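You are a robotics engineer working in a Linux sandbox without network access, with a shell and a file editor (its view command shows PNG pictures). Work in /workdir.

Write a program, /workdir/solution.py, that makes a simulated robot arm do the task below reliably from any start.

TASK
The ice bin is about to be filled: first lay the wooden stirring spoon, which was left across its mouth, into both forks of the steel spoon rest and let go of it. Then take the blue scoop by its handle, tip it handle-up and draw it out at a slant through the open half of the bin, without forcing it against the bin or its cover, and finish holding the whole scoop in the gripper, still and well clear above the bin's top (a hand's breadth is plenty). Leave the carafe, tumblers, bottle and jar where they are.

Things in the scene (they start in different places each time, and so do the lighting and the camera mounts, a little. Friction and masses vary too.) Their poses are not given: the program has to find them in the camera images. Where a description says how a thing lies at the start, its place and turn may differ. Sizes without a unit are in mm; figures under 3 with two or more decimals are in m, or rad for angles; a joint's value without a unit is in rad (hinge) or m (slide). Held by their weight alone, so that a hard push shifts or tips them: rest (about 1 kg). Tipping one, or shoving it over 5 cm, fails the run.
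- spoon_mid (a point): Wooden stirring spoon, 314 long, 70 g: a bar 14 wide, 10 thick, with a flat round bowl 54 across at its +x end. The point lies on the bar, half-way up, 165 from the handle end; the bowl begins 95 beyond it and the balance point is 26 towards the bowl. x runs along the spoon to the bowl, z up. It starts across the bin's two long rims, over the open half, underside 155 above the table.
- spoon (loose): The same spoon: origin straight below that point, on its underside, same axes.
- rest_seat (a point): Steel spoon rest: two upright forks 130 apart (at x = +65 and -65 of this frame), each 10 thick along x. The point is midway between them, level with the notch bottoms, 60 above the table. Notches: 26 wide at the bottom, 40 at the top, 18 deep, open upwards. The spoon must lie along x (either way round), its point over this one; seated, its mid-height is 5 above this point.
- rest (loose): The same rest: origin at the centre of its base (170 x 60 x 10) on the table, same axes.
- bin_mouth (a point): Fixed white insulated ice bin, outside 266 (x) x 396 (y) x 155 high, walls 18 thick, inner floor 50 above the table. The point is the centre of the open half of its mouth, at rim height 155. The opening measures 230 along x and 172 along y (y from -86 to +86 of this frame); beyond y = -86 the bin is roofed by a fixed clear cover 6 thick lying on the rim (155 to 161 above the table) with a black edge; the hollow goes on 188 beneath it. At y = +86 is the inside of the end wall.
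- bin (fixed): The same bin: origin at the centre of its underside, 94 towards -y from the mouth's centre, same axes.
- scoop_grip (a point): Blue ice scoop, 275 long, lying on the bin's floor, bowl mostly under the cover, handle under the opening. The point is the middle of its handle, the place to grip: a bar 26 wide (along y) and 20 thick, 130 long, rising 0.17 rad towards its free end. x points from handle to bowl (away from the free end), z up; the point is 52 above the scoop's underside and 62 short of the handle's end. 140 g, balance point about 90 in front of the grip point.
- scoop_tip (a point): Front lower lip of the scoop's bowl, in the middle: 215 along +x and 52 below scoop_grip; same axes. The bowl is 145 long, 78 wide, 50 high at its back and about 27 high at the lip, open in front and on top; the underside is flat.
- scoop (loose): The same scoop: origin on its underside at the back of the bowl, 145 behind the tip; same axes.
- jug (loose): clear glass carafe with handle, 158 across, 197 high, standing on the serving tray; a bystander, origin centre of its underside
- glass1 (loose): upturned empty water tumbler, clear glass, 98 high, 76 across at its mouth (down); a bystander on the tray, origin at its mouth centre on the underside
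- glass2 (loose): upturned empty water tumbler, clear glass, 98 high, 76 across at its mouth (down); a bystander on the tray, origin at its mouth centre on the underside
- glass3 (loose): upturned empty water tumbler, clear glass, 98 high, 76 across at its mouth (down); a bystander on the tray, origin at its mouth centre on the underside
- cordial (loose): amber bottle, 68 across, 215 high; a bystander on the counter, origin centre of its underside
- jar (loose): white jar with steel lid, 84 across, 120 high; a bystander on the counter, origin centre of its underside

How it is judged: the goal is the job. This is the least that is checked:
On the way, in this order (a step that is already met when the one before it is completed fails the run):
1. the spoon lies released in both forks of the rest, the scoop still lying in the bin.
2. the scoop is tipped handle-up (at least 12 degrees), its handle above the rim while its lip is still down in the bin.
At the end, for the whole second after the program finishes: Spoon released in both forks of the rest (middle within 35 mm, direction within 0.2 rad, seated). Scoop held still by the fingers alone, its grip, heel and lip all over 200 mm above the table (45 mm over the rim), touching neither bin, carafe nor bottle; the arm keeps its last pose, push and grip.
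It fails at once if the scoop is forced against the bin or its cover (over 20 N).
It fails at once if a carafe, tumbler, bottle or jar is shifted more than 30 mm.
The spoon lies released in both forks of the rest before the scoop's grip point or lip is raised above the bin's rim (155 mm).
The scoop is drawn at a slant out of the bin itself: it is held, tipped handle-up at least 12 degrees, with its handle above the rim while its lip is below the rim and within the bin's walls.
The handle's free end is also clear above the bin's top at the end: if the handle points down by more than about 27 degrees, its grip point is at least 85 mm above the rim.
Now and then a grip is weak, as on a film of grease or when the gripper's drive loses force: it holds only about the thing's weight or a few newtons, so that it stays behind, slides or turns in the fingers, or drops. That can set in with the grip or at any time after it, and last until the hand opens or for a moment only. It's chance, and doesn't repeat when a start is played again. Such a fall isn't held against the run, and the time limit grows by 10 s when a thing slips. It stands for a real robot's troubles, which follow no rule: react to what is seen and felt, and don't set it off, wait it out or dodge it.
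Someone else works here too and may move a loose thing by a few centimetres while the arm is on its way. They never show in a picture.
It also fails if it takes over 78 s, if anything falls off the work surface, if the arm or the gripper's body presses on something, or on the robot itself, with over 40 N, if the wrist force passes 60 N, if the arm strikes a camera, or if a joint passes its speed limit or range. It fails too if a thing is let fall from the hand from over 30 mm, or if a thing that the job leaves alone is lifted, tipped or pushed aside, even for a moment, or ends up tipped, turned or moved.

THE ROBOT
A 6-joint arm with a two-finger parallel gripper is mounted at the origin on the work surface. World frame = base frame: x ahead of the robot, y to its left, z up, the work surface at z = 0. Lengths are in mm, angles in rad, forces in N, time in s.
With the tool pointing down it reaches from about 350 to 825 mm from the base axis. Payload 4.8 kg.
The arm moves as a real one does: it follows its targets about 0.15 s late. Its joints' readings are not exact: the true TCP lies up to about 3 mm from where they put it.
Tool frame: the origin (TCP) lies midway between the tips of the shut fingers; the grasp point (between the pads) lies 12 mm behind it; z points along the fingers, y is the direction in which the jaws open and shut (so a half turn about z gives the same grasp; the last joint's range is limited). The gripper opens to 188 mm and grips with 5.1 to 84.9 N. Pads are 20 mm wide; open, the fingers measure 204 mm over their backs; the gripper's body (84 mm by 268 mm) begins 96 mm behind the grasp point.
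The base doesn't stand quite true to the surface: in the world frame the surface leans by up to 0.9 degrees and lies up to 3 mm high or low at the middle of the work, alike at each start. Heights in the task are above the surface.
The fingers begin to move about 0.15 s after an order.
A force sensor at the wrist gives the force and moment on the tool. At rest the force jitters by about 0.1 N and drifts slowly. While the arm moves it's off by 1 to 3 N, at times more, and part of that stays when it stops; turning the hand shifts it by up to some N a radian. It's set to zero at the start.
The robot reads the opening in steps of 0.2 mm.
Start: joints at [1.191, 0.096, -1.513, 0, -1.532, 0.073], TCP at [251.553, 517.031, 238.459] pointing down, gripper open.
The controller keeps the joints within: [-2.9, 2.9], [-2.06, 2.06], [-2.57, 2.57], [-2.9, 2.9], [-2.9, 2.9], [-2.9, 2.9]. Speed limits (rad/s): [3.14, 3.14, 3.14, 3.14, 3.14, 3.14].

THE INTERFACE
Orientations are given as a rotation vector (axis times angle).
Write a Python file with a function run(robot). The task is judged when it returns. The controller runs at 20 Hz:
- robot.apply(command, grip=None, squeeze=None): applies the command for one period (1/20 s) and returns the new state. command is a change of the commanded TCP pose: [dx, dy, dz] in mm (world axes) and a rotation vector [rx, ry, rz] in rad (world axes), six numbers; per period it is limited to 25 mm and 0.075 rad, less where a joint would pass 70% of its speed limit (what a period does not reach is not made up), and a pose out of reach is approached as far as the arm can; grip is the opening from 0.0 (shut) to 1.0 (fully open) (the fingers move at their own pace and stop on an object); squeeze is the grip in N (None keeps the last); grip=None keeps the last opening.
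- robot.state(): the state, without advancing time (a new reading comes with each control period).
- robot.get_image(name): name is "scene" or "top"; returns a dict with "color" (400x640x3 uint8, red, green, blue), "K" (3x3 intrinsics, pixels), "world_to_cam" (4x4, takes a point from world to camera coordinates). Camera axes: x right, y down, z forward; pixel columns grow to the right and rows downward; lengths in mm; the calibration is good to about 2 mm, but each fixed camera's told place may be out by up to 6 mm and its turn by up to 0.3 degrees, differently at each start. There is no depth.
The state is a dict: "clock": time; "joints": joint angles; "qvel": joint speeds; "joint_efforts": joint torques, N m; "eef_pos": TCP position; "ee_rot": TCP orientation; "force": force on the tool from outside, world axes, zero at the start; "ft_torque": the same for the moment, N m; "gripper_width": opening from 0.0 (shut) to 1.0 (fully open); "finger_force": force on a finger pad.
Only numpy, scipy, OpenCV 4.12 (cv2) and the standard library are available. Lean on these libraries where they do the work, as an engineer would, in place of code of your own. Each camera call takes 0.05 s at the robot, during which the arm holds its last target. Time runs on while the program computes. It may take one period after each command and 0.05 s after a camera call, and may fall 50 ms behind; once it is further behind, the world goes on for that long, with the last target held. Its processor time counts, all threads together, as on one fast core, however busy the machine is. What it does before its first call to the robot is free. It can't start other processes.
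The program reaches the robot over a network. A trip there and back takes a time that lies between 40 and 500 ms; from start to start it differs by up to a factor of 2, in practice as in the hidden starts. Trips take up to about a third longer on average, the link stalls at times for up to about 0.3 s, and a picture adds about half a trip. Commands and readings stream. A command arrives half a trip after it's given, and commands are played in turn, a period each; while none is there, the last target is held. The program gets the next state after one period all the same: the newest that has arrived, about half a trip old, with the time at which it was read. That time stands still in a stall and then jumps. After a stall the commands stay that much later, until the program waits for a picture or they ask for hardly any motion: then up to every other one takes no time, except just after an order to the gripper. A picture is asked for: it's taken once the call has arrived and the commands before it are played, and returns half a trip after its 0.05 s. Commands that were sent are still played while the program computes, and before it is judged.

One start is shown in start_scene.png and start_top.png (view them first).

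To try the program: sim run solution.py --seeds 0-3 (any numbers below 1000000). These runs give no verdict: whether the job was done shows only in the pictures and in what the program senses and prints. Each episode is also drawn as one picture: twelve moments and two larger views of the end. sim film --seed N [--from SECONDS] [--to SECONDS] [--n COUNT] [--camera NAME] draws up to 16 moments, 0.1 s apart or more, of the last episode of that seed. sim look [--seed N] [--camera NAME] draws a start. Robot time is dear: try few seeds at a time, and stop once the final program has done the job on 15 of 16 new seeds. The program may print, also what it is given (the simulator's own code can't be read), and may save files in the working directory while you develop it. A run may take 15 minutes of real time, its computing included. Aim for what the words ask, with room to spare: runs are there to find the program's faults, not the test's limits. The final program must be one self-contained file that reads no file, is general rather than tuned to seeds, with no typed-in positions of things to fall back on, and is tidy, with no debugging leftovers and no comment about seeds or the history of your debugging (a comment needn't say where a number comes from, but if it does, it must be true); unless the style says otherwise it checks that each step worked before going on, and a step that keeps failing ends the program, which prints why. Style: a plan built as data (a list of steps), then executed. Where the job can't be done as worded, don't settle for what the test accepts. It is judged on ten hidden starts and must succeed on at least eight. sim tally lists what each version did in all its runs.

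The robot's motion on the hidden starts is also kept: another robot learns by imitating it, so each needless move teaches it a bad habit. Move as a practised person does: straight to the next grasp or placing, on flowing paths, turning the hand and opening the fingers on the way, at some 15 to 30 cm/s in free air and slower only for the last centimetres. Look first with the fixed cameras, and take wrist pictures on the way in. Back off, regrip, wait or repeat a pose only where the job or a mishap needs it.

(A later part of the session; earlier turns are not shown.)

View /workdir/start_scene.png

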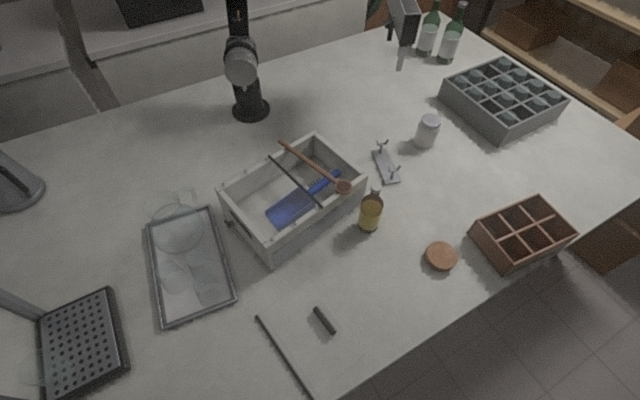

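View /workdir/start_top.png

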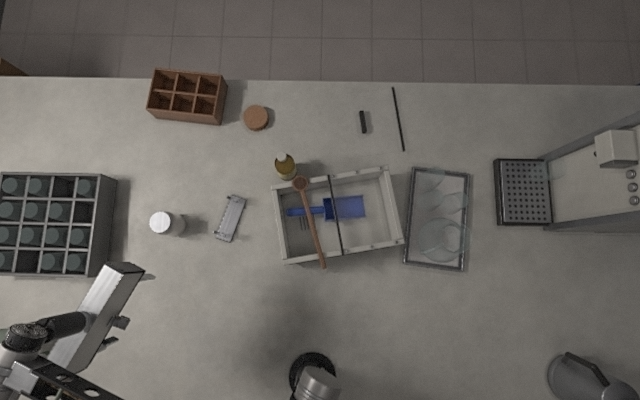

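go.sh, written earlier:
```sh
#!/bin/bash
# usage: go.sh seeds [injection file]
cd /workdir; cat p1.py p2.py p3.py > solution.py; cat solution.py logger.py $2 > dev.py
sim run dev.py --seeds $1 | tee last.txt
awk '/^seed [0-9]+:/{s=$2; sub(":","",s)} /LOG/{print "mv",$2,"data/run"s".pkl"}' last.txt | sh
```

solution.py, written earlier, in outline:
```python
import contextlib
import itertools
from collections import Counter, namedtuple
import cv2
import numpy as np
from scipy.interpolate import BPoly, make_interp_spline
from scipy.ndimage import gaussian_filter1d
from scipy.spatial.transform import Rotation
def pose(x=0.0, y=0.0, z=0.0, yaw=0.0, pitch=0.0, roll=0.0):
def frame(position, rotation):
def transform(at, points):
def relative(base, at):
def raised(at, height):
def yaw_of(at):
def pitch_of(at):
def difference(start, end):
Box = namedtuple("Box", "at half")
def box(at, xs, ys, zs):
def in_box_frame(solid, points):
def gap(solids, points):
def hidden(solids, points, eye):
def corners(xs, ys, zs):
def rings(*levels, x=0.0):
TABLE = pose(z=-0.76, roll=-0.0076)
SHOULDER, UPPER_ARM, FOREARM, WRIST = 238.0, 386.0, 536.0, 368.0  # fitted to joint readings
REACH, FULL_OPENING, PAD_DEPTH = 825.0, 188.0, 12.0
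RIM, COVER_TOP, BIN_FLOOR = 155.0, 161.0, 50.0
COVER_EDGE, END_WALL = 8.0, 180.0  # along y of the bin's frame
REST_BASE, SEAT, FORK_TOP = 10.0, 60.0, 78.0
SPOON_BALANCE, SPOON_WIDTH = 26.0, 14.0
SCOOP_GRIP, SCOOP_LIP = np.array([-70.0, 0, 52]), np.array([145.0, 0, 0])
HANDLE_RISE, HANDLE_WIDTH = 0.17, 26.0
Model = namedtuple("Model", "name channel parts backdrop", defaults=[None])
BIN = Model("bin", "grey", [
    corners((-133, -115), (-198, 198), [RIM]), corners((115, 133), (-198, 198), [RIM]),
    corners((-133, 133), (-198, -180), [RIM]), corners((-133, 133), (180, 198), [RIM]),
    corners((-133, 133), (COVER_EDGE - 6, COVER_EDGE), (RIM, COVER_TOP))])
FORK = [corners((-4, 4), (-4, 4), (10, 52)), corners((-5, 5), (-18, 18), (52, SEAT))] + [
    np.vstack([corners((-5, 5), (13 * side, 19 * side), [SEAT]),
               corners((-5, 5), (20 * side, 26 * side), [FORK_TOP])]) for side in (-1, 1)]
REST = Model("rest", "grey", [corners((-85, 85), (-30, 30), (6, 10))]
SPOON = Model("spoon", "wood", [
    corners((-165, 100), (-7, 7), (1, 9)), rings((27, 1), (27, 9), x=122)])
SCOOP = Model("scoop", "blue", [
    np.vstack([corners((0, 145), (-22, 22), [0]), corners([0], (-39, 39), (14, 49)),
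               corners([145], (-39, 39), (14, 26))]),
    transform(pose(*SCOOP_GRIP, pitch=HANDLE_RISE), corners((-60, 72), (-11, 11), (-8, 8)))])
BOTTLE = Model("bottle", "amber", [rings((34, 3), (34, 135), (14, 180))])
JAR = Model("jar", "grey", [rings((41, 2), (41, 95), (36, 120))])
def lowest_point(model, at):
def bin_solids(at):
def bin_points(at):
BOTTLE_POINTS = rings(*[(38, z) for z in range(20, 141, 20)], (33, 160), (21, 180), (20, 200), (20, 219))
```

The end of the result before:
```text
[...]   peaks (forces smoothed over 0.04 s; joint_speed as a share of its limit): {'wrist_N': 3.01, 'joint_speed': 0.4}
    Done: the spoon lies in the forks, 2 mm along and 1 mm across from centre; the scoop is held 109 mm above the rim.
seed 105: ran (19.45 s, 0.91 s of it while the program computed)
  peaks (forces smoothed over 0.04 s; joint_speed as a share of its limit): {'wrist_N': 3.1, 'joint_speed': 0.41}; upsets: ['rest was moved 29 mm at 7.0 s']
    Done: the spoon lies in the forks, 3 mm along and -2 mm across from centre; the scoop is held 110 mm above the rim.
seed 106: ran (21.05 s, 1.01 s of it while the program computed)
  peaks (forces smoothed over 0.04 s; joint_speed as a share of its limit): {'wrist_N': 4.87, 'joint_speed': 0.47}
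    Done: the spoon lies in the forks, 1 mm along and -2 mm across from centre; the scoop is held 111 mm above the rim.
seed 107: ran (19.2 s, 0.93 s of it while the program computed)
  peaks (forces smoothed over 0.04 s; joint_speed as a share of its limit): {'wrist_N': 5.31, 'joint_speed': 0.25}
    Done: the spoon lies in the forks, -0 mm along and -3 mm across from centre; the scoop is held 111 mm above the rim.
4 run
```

```bash
cd /workdir; sim run solution.py --seeds 108-111 | grep -v "drawn\|printed"; sim run solution.py --seeds 112-115 | grep -v "drawn\|printed"
python3 - <<'E'
import cv2,glob,numpy as np
o=[]
for s in range(100,116):
    im=cv2.imread(sorted(glob.glob(f'pics/film_*_{s}.png'))[-1])
    c=np.hstack([im[830:1060,110:330],im[730:960,830:1080]]); cv2.putText(c,str(s),(3,16),0,.6,(0,255,255),2); o.append(cv2.resize(cv2.convertScaleAbs(c,alpha=1.3),None,fx=2,fy=2,interpolation=cv2.INTER_CUBIC))
for n,k in(('a',0),('b',8)): cv2.imwrite(f'pics/{n}.png',np.vstack([np.hstack(o[i:i+2]) for i in range(k,k+8,2)]))
E
```

View /workdir/pics/a.png

View /workdir/pics/b.png

```text
seed 108: ran (21.82 s, 0.97 s of it while the program computed)
  peaks (forces smoothed over 0.04 s; joint_speed as a share of its limit): {'wrist_N': 4.0, 'joint_speed': 0.45}; upsets: ['rest was moved 27 mm at 2.4 s']
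    Could not carry the spoon to the rest: the grip was weak at lift-off.
    Done: the spoon lies in the forks, 3 mm along and -2 mm across from centre; the scoop is held 110 mm above the rim.
seed 109: ran (19.9 s, 0.95 s of it while the program computed)
  peaks (forces smoothed over 0.04 s; joint_speed as a share of its limit): {'wrist_N': 3.33, 'joint_speed': 0.45}
    Done: the spoon lies in the forks, -1 mm along and -3 mm across from centre; the scoop is held 111 mm above the rim.
seed 110: ran (19.44 s, 1.0 s of it while the program computed)
  peaks (forces smoothed over 0.04 s; joint_speed as a share of its limit): {'wrist_N': 3.09, 'joint_speed': 0.26}
    Done: the spoon lies in the forks, 1 mm along and -2 mm across from centre; the scoop is held 110 mm above the rim.
seed 111: ran (20.1 s, 1.01 s of it while the program computed)
  peaks (forces smoothed over 0.04 s; joint_speed as a share of its limit): {'wrist_N': 3.08, 'joint_speed': 0.21}
    Done: the spoon lies in the forks, -17 mm along and -1 mm across from centre; the scoop is held 111 mm above the rim.
4 run
seed 112: ran (21.53 s, 1.07 s of it while the program computed)
  peaks (forces smoothed over 0.04 s; joint_speed as a share of its limit): {'wrist_N': 3.1, 'joint_speed': 0.47}
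    Could not carry the spoon to the rest: the grip was weak at lift-off.
    Done: the spoon lies in the forks, 1 mm along and -1 mm across from centre; the scoop is held 109 mm above the rim.
seed 113: ran (19.57 s, 0.96 s of it while the program computed)
  peaks (forces smoothed over 0.04 s; joint_speed as a share of its limit): {'wrist_N': 5.49, 'joint_speed': 0.21}
    Done: the spoon lies in the forks, 1 mm along and -1 mm across from centre; the scoop is held 109 mm above the rim.
seed 114: ran (20.14 s, 1.04 s of it while the program computed)
  peaks (forces smoothed over 0.04 s; joint_speed as a share of its limit): {'wrist_N': 3.04, 'joint_speed': 0.24}
    Done: the spoon lies in the forks, 1 mm along and -3 mm across from centre; the scoop is held 111 mm above the rim.
seed 115: ran (19.65 s, 1.06 s of it while the program computed)
  peaks (forces smoothed over 0.04 s; joint_speed as a share of its limit): {'wrist_N': 3.12, 'joint_speed': 0.29}
    Done: the spoon lies in the forks, 0 mm along and -2 mm across from centre; the scoop is held 111 mm above the rim.
4 run
```

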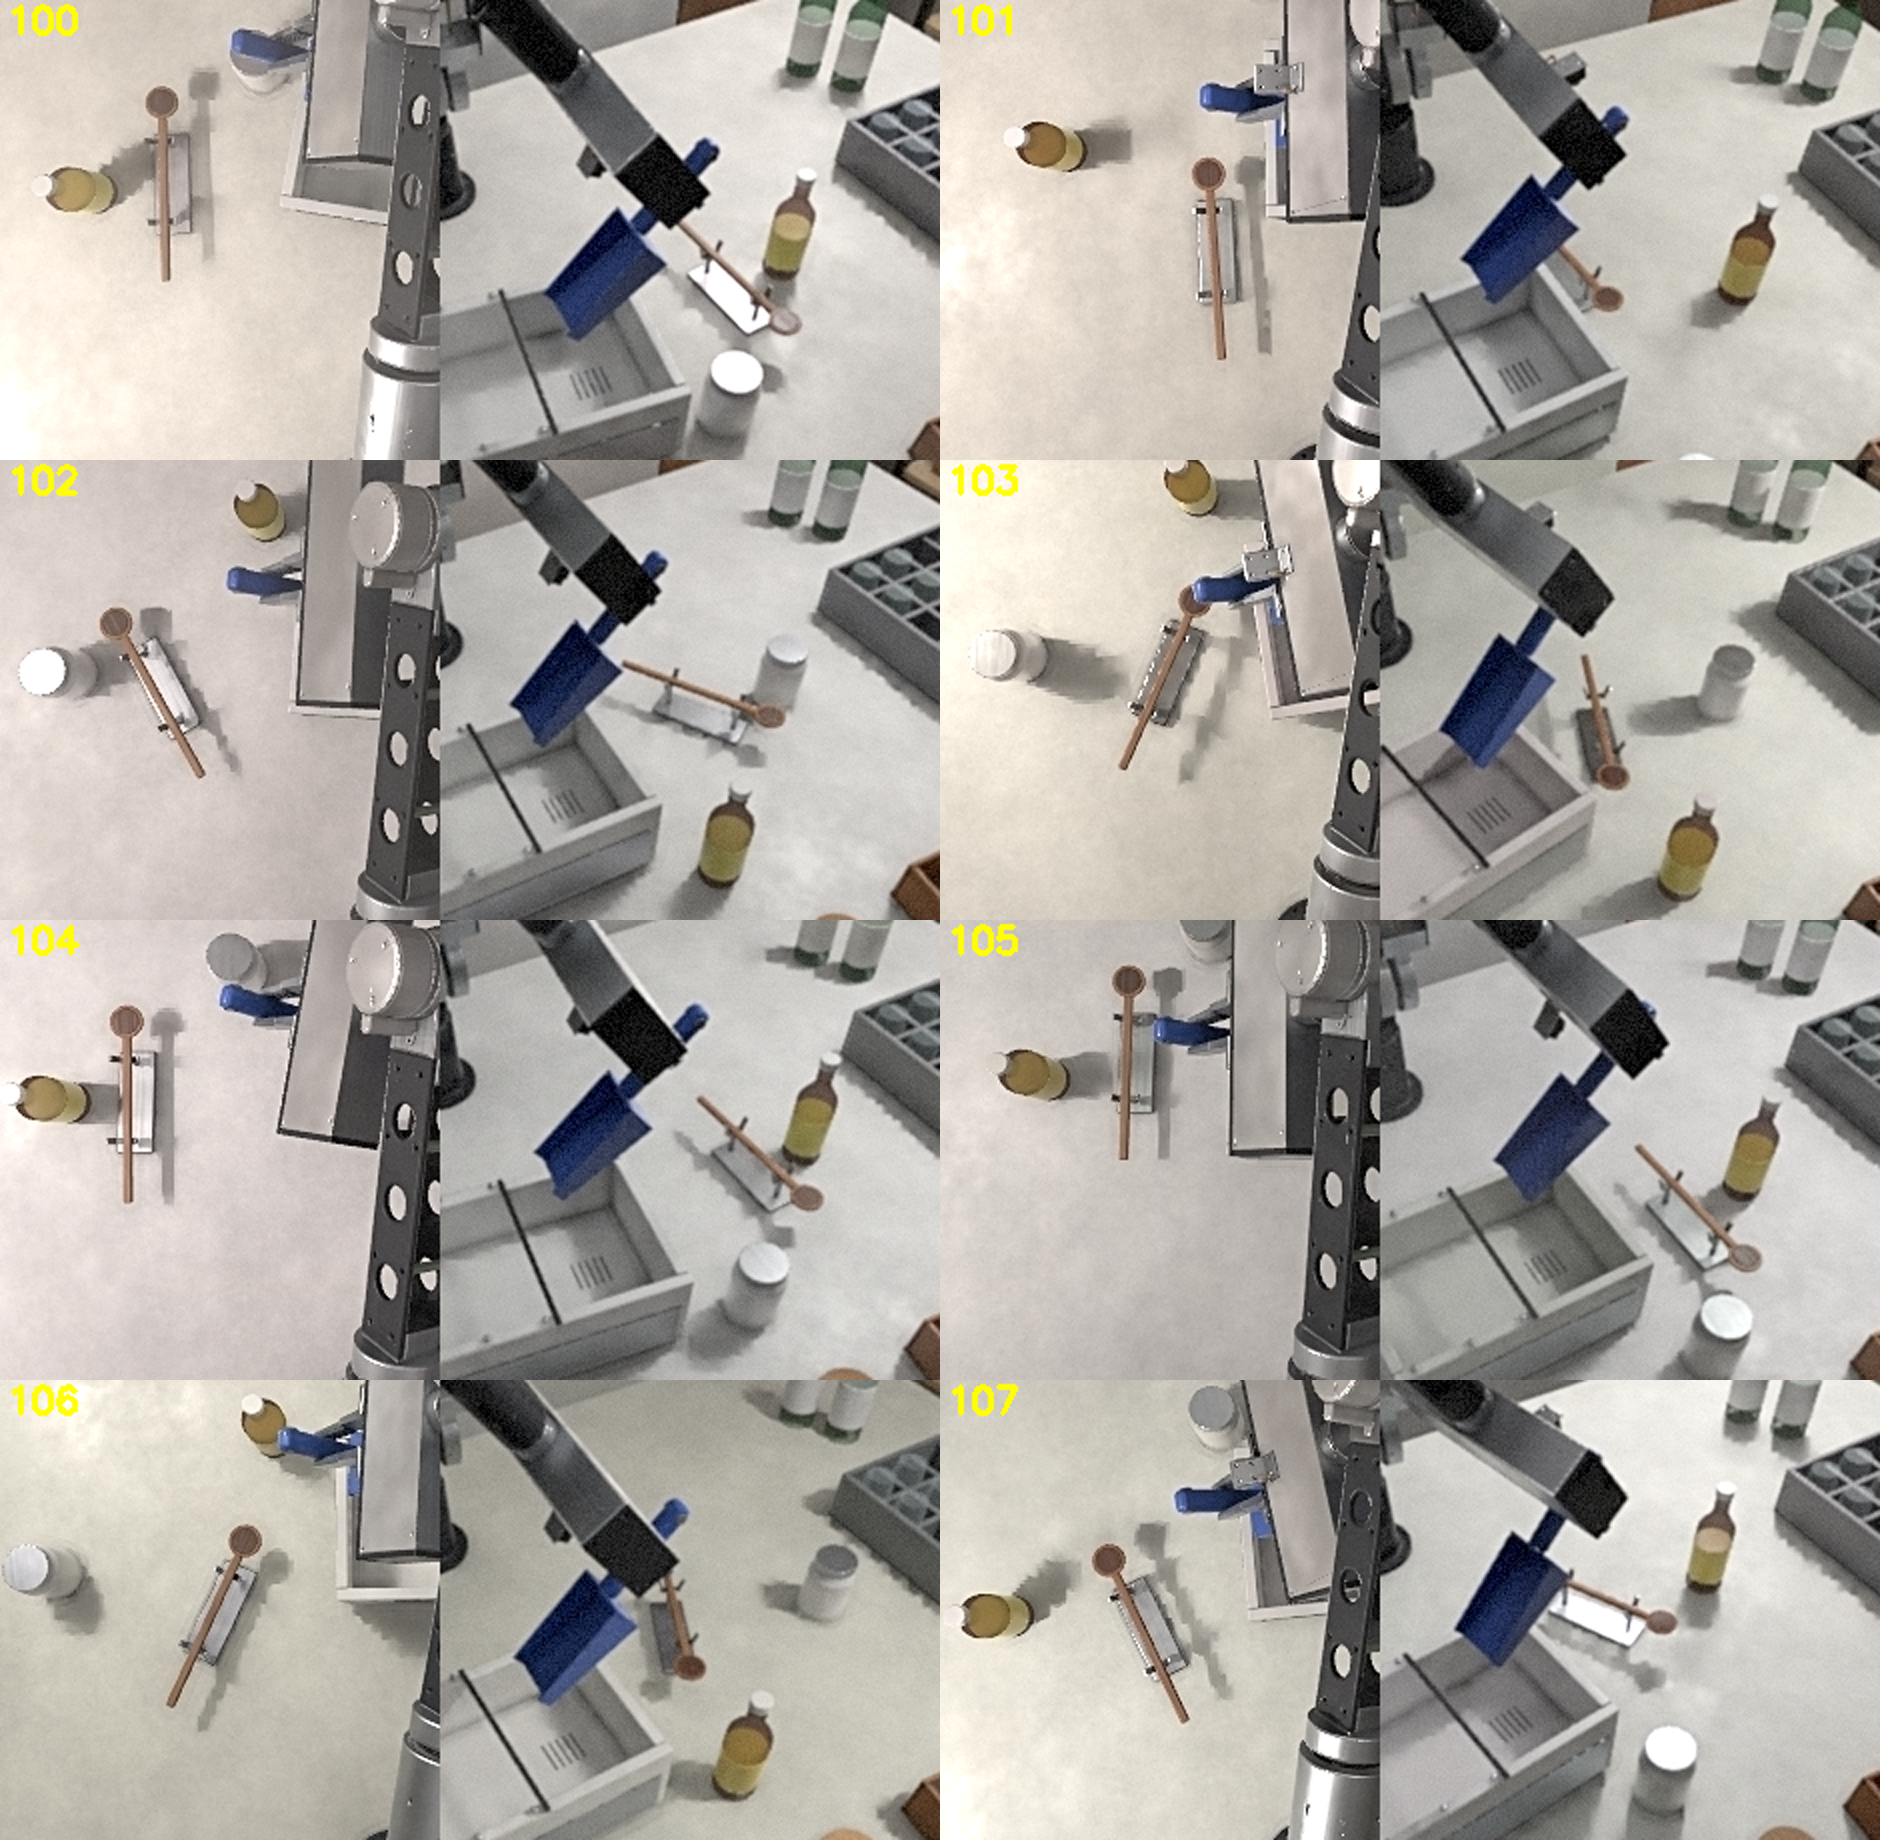

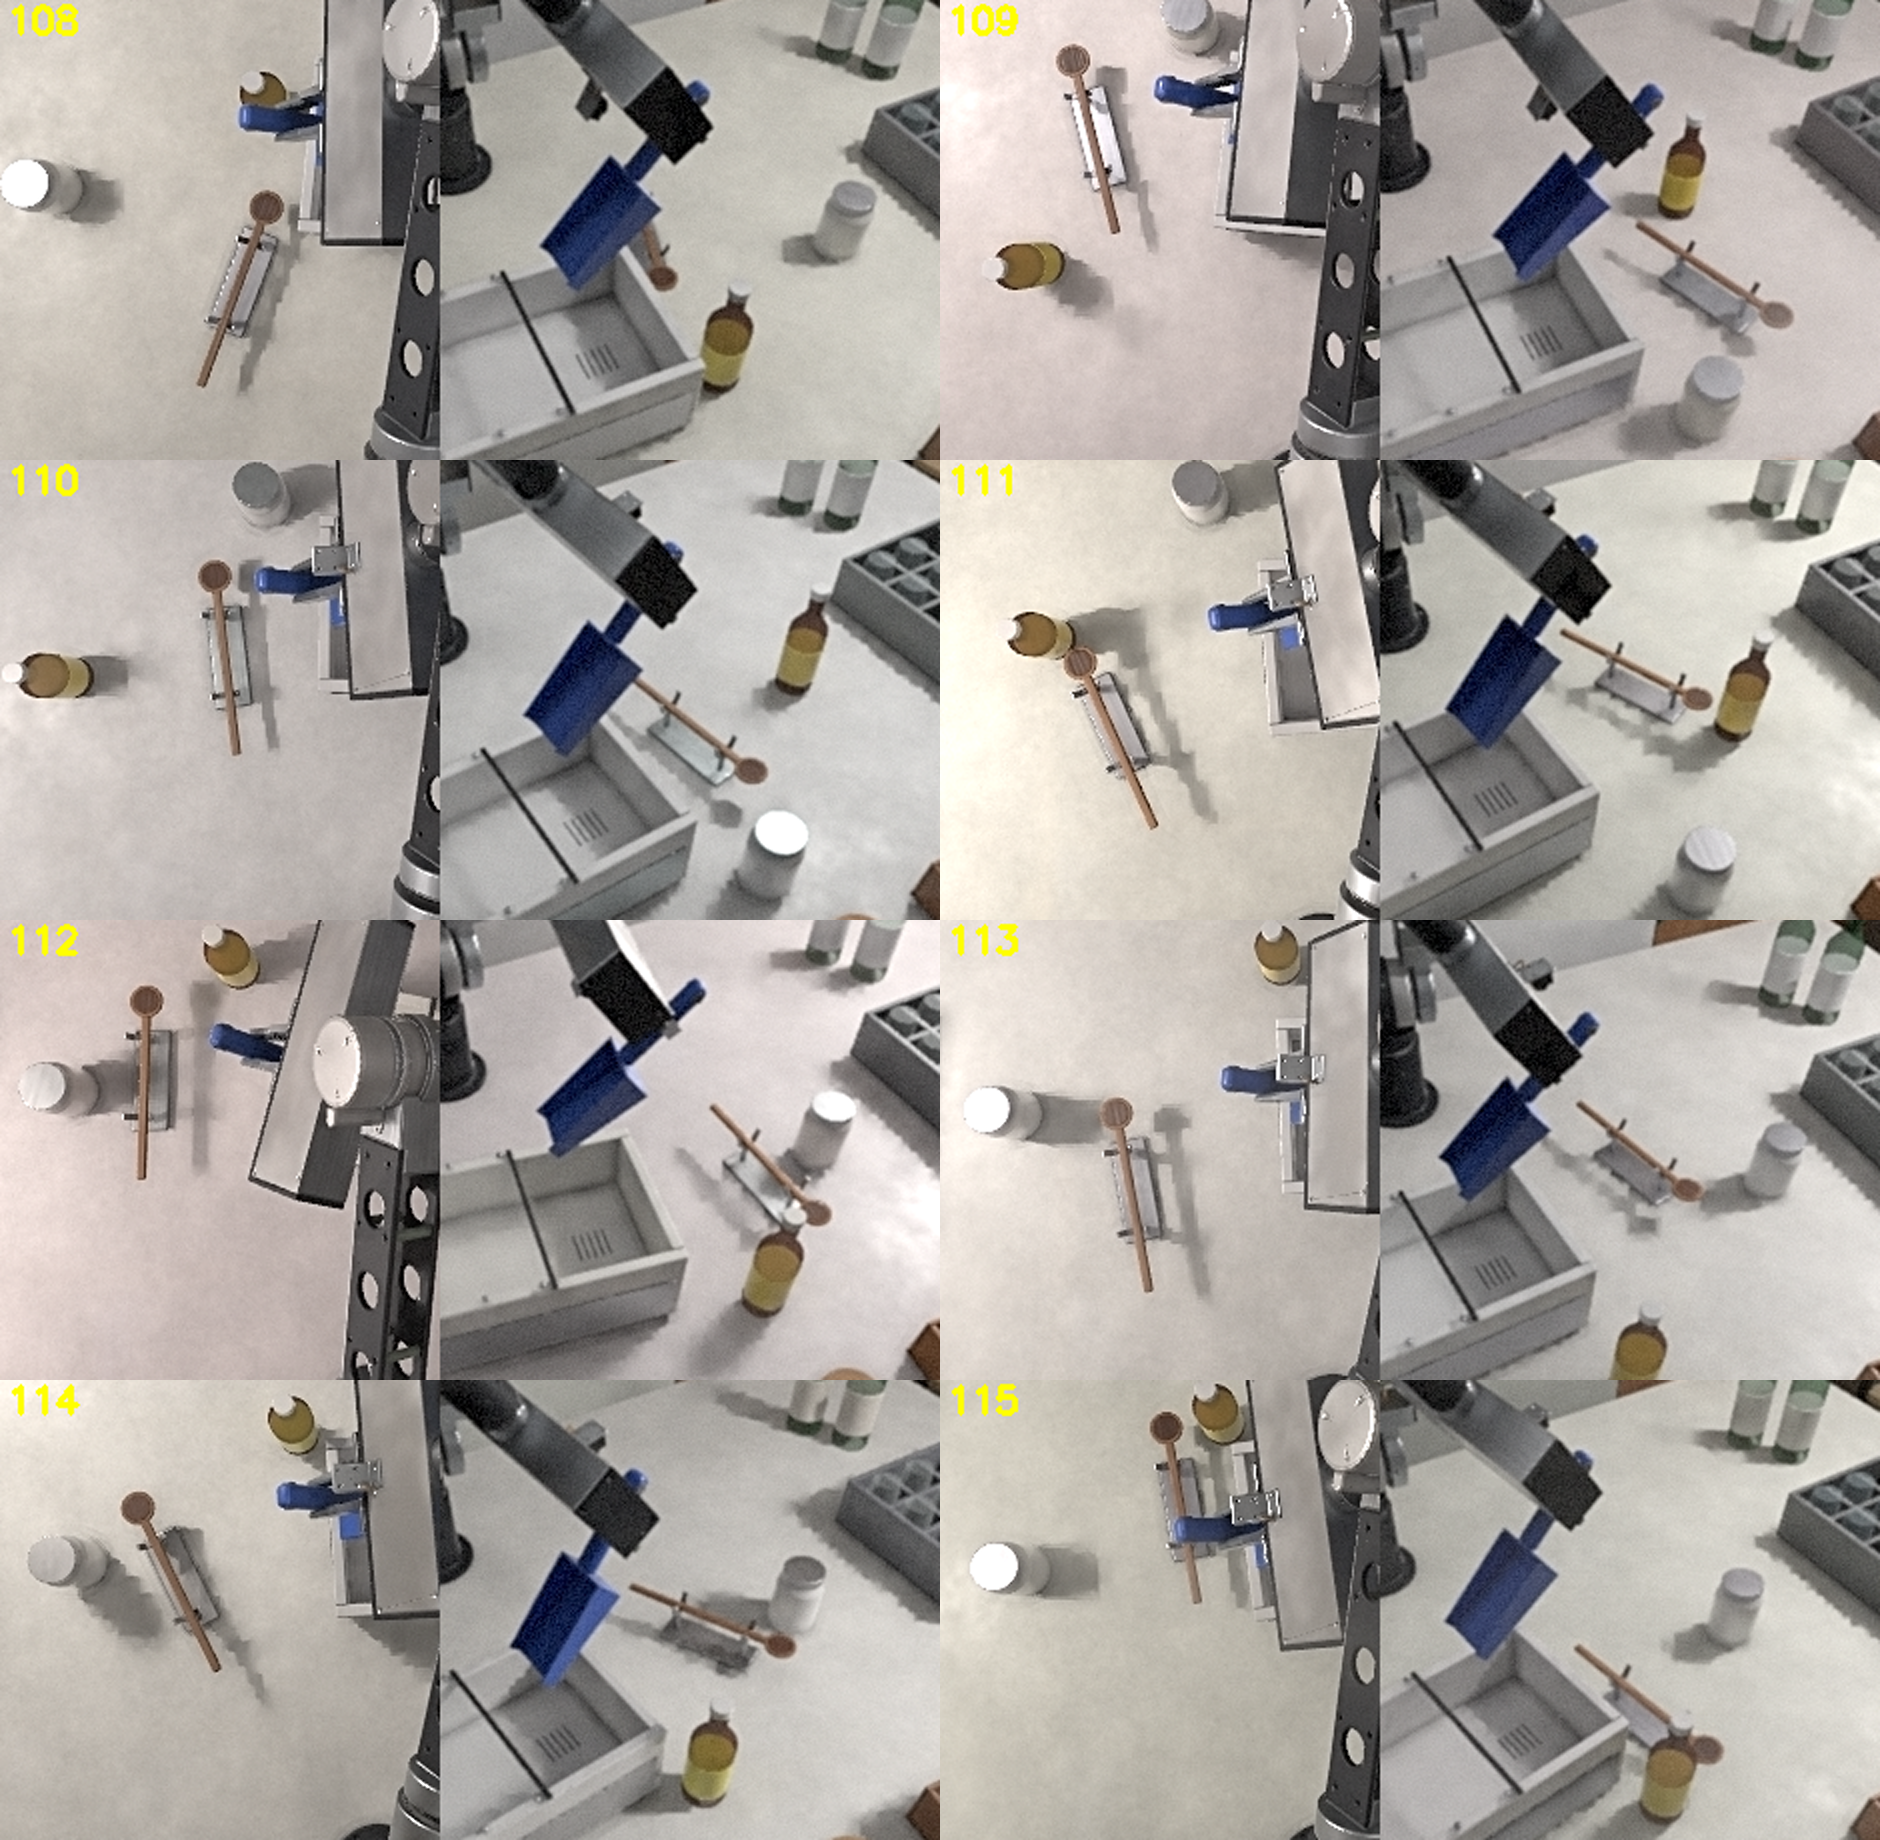

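```bash
cd /workdir; f=$(sim film --seed 115 --from 14.6 --to 18.2 --n 12 --camera scene | grep -o '/workdir[^ ]*png'); cp $f pics/a.png; sim tally; cat p1.py p2.py p3.py | cmp - solution.py && python3 -c "import solution" && grep -nE "seed|pickle|open\(|print\(" solution.py; mkdir -p dev; for x in *.py go.sh last.txt; do [ $x != solution.py ] && mv $x dev/; done; ls
```

View /workdir/pics/a.png

```text
versions 1-2: 12 runs
version 3, probe.py: 1 runs, on seeds 0; peak wrist force 27 N, highest fall 0 mm, largest shift of a thing to be left alone 20 mm
version 4, dev.py: 2 runs, on seeds 0-1; peak wrist force 3 N, highest fall 2 mm, largest shift of a thing to be left alone 0 mm
version 5, dev.py: 5 runs, on seeds 2-5,9; peak wrist force 5 N, highest fall 0 mm, largest shift of a thing to be left alone 0 mm
version 6, dev.py: 1 runs, on seeds 6; peak wrist force 5 N, highest fall 68 mm, largest shift of a thing to be left alone 0 mm
version 7, dev.py: 1 runs, on seeds 7; peak wrist force 4 N, highest fall 0 mm, largest shift of a thing to be left alone 0 mm
version 8, dev.py: 1 runs, on seeds 8; peak wrist force 60 N, highest fall 72 mm, largest shift of a thing to be left alone 0 mm
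version 9, dev.py: 1 runs, on seeds 8; peak wrist force 6 N, highest fall 90 mm, largest shift of a thing to be left alone 0 mm
version 10, dev.py: 1 runs, on seeds 6; peak wrist force 3 N, highest fall 0 mm, largest shift of a thing to be left alone 0 mm
version 11, dev.py: 1 runs, on seeds 10; peak wrist force 3 N, highest fall 156 mm, largest shift of a thing to be left alone 0 mm
version 12, dev.py: 1 runs, on seeds 11; peak wrist force 6 N, highest fall 0 mm, largest shift of a thing to be left alone 0 mm
version 13, dev.py: 1 runs, on seeds 0; peak wrist force 3 N, highest fall 0 mm, largest shift of a thing to be left alone 0 mm
version 14, solution.py as it stands: 16 runs, on seeds 100-115; peak wrist force 6 N, highest fall 0 mm, largest shift of a thing to be left alone 0 mm
1125:            print(f"Could not {step.name}: {trouble}.")
1128:                print(f"Giving up: that step has failed {MAX_FAILURES} times.")
1132:    print(f"Done: the spoon lies in the forks, {along:.0f} mm along and {across:.0f} mm across from centre; "
data
dev
pics
solution.py
start_scene.png
start_top.png
```

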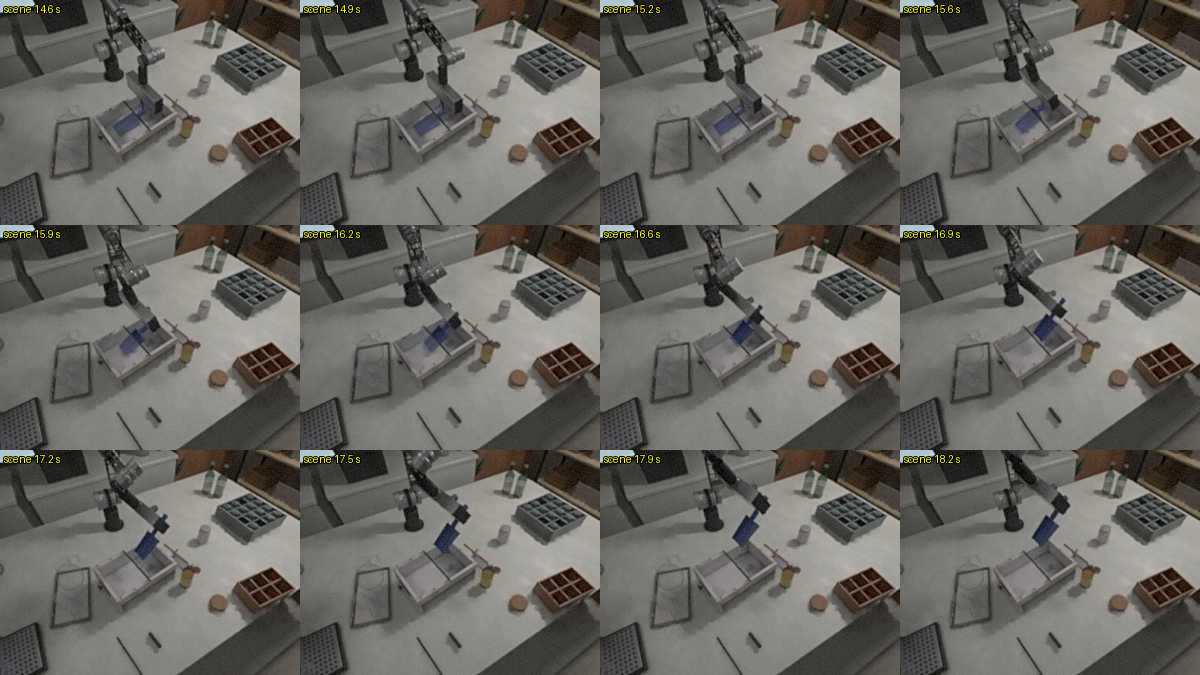

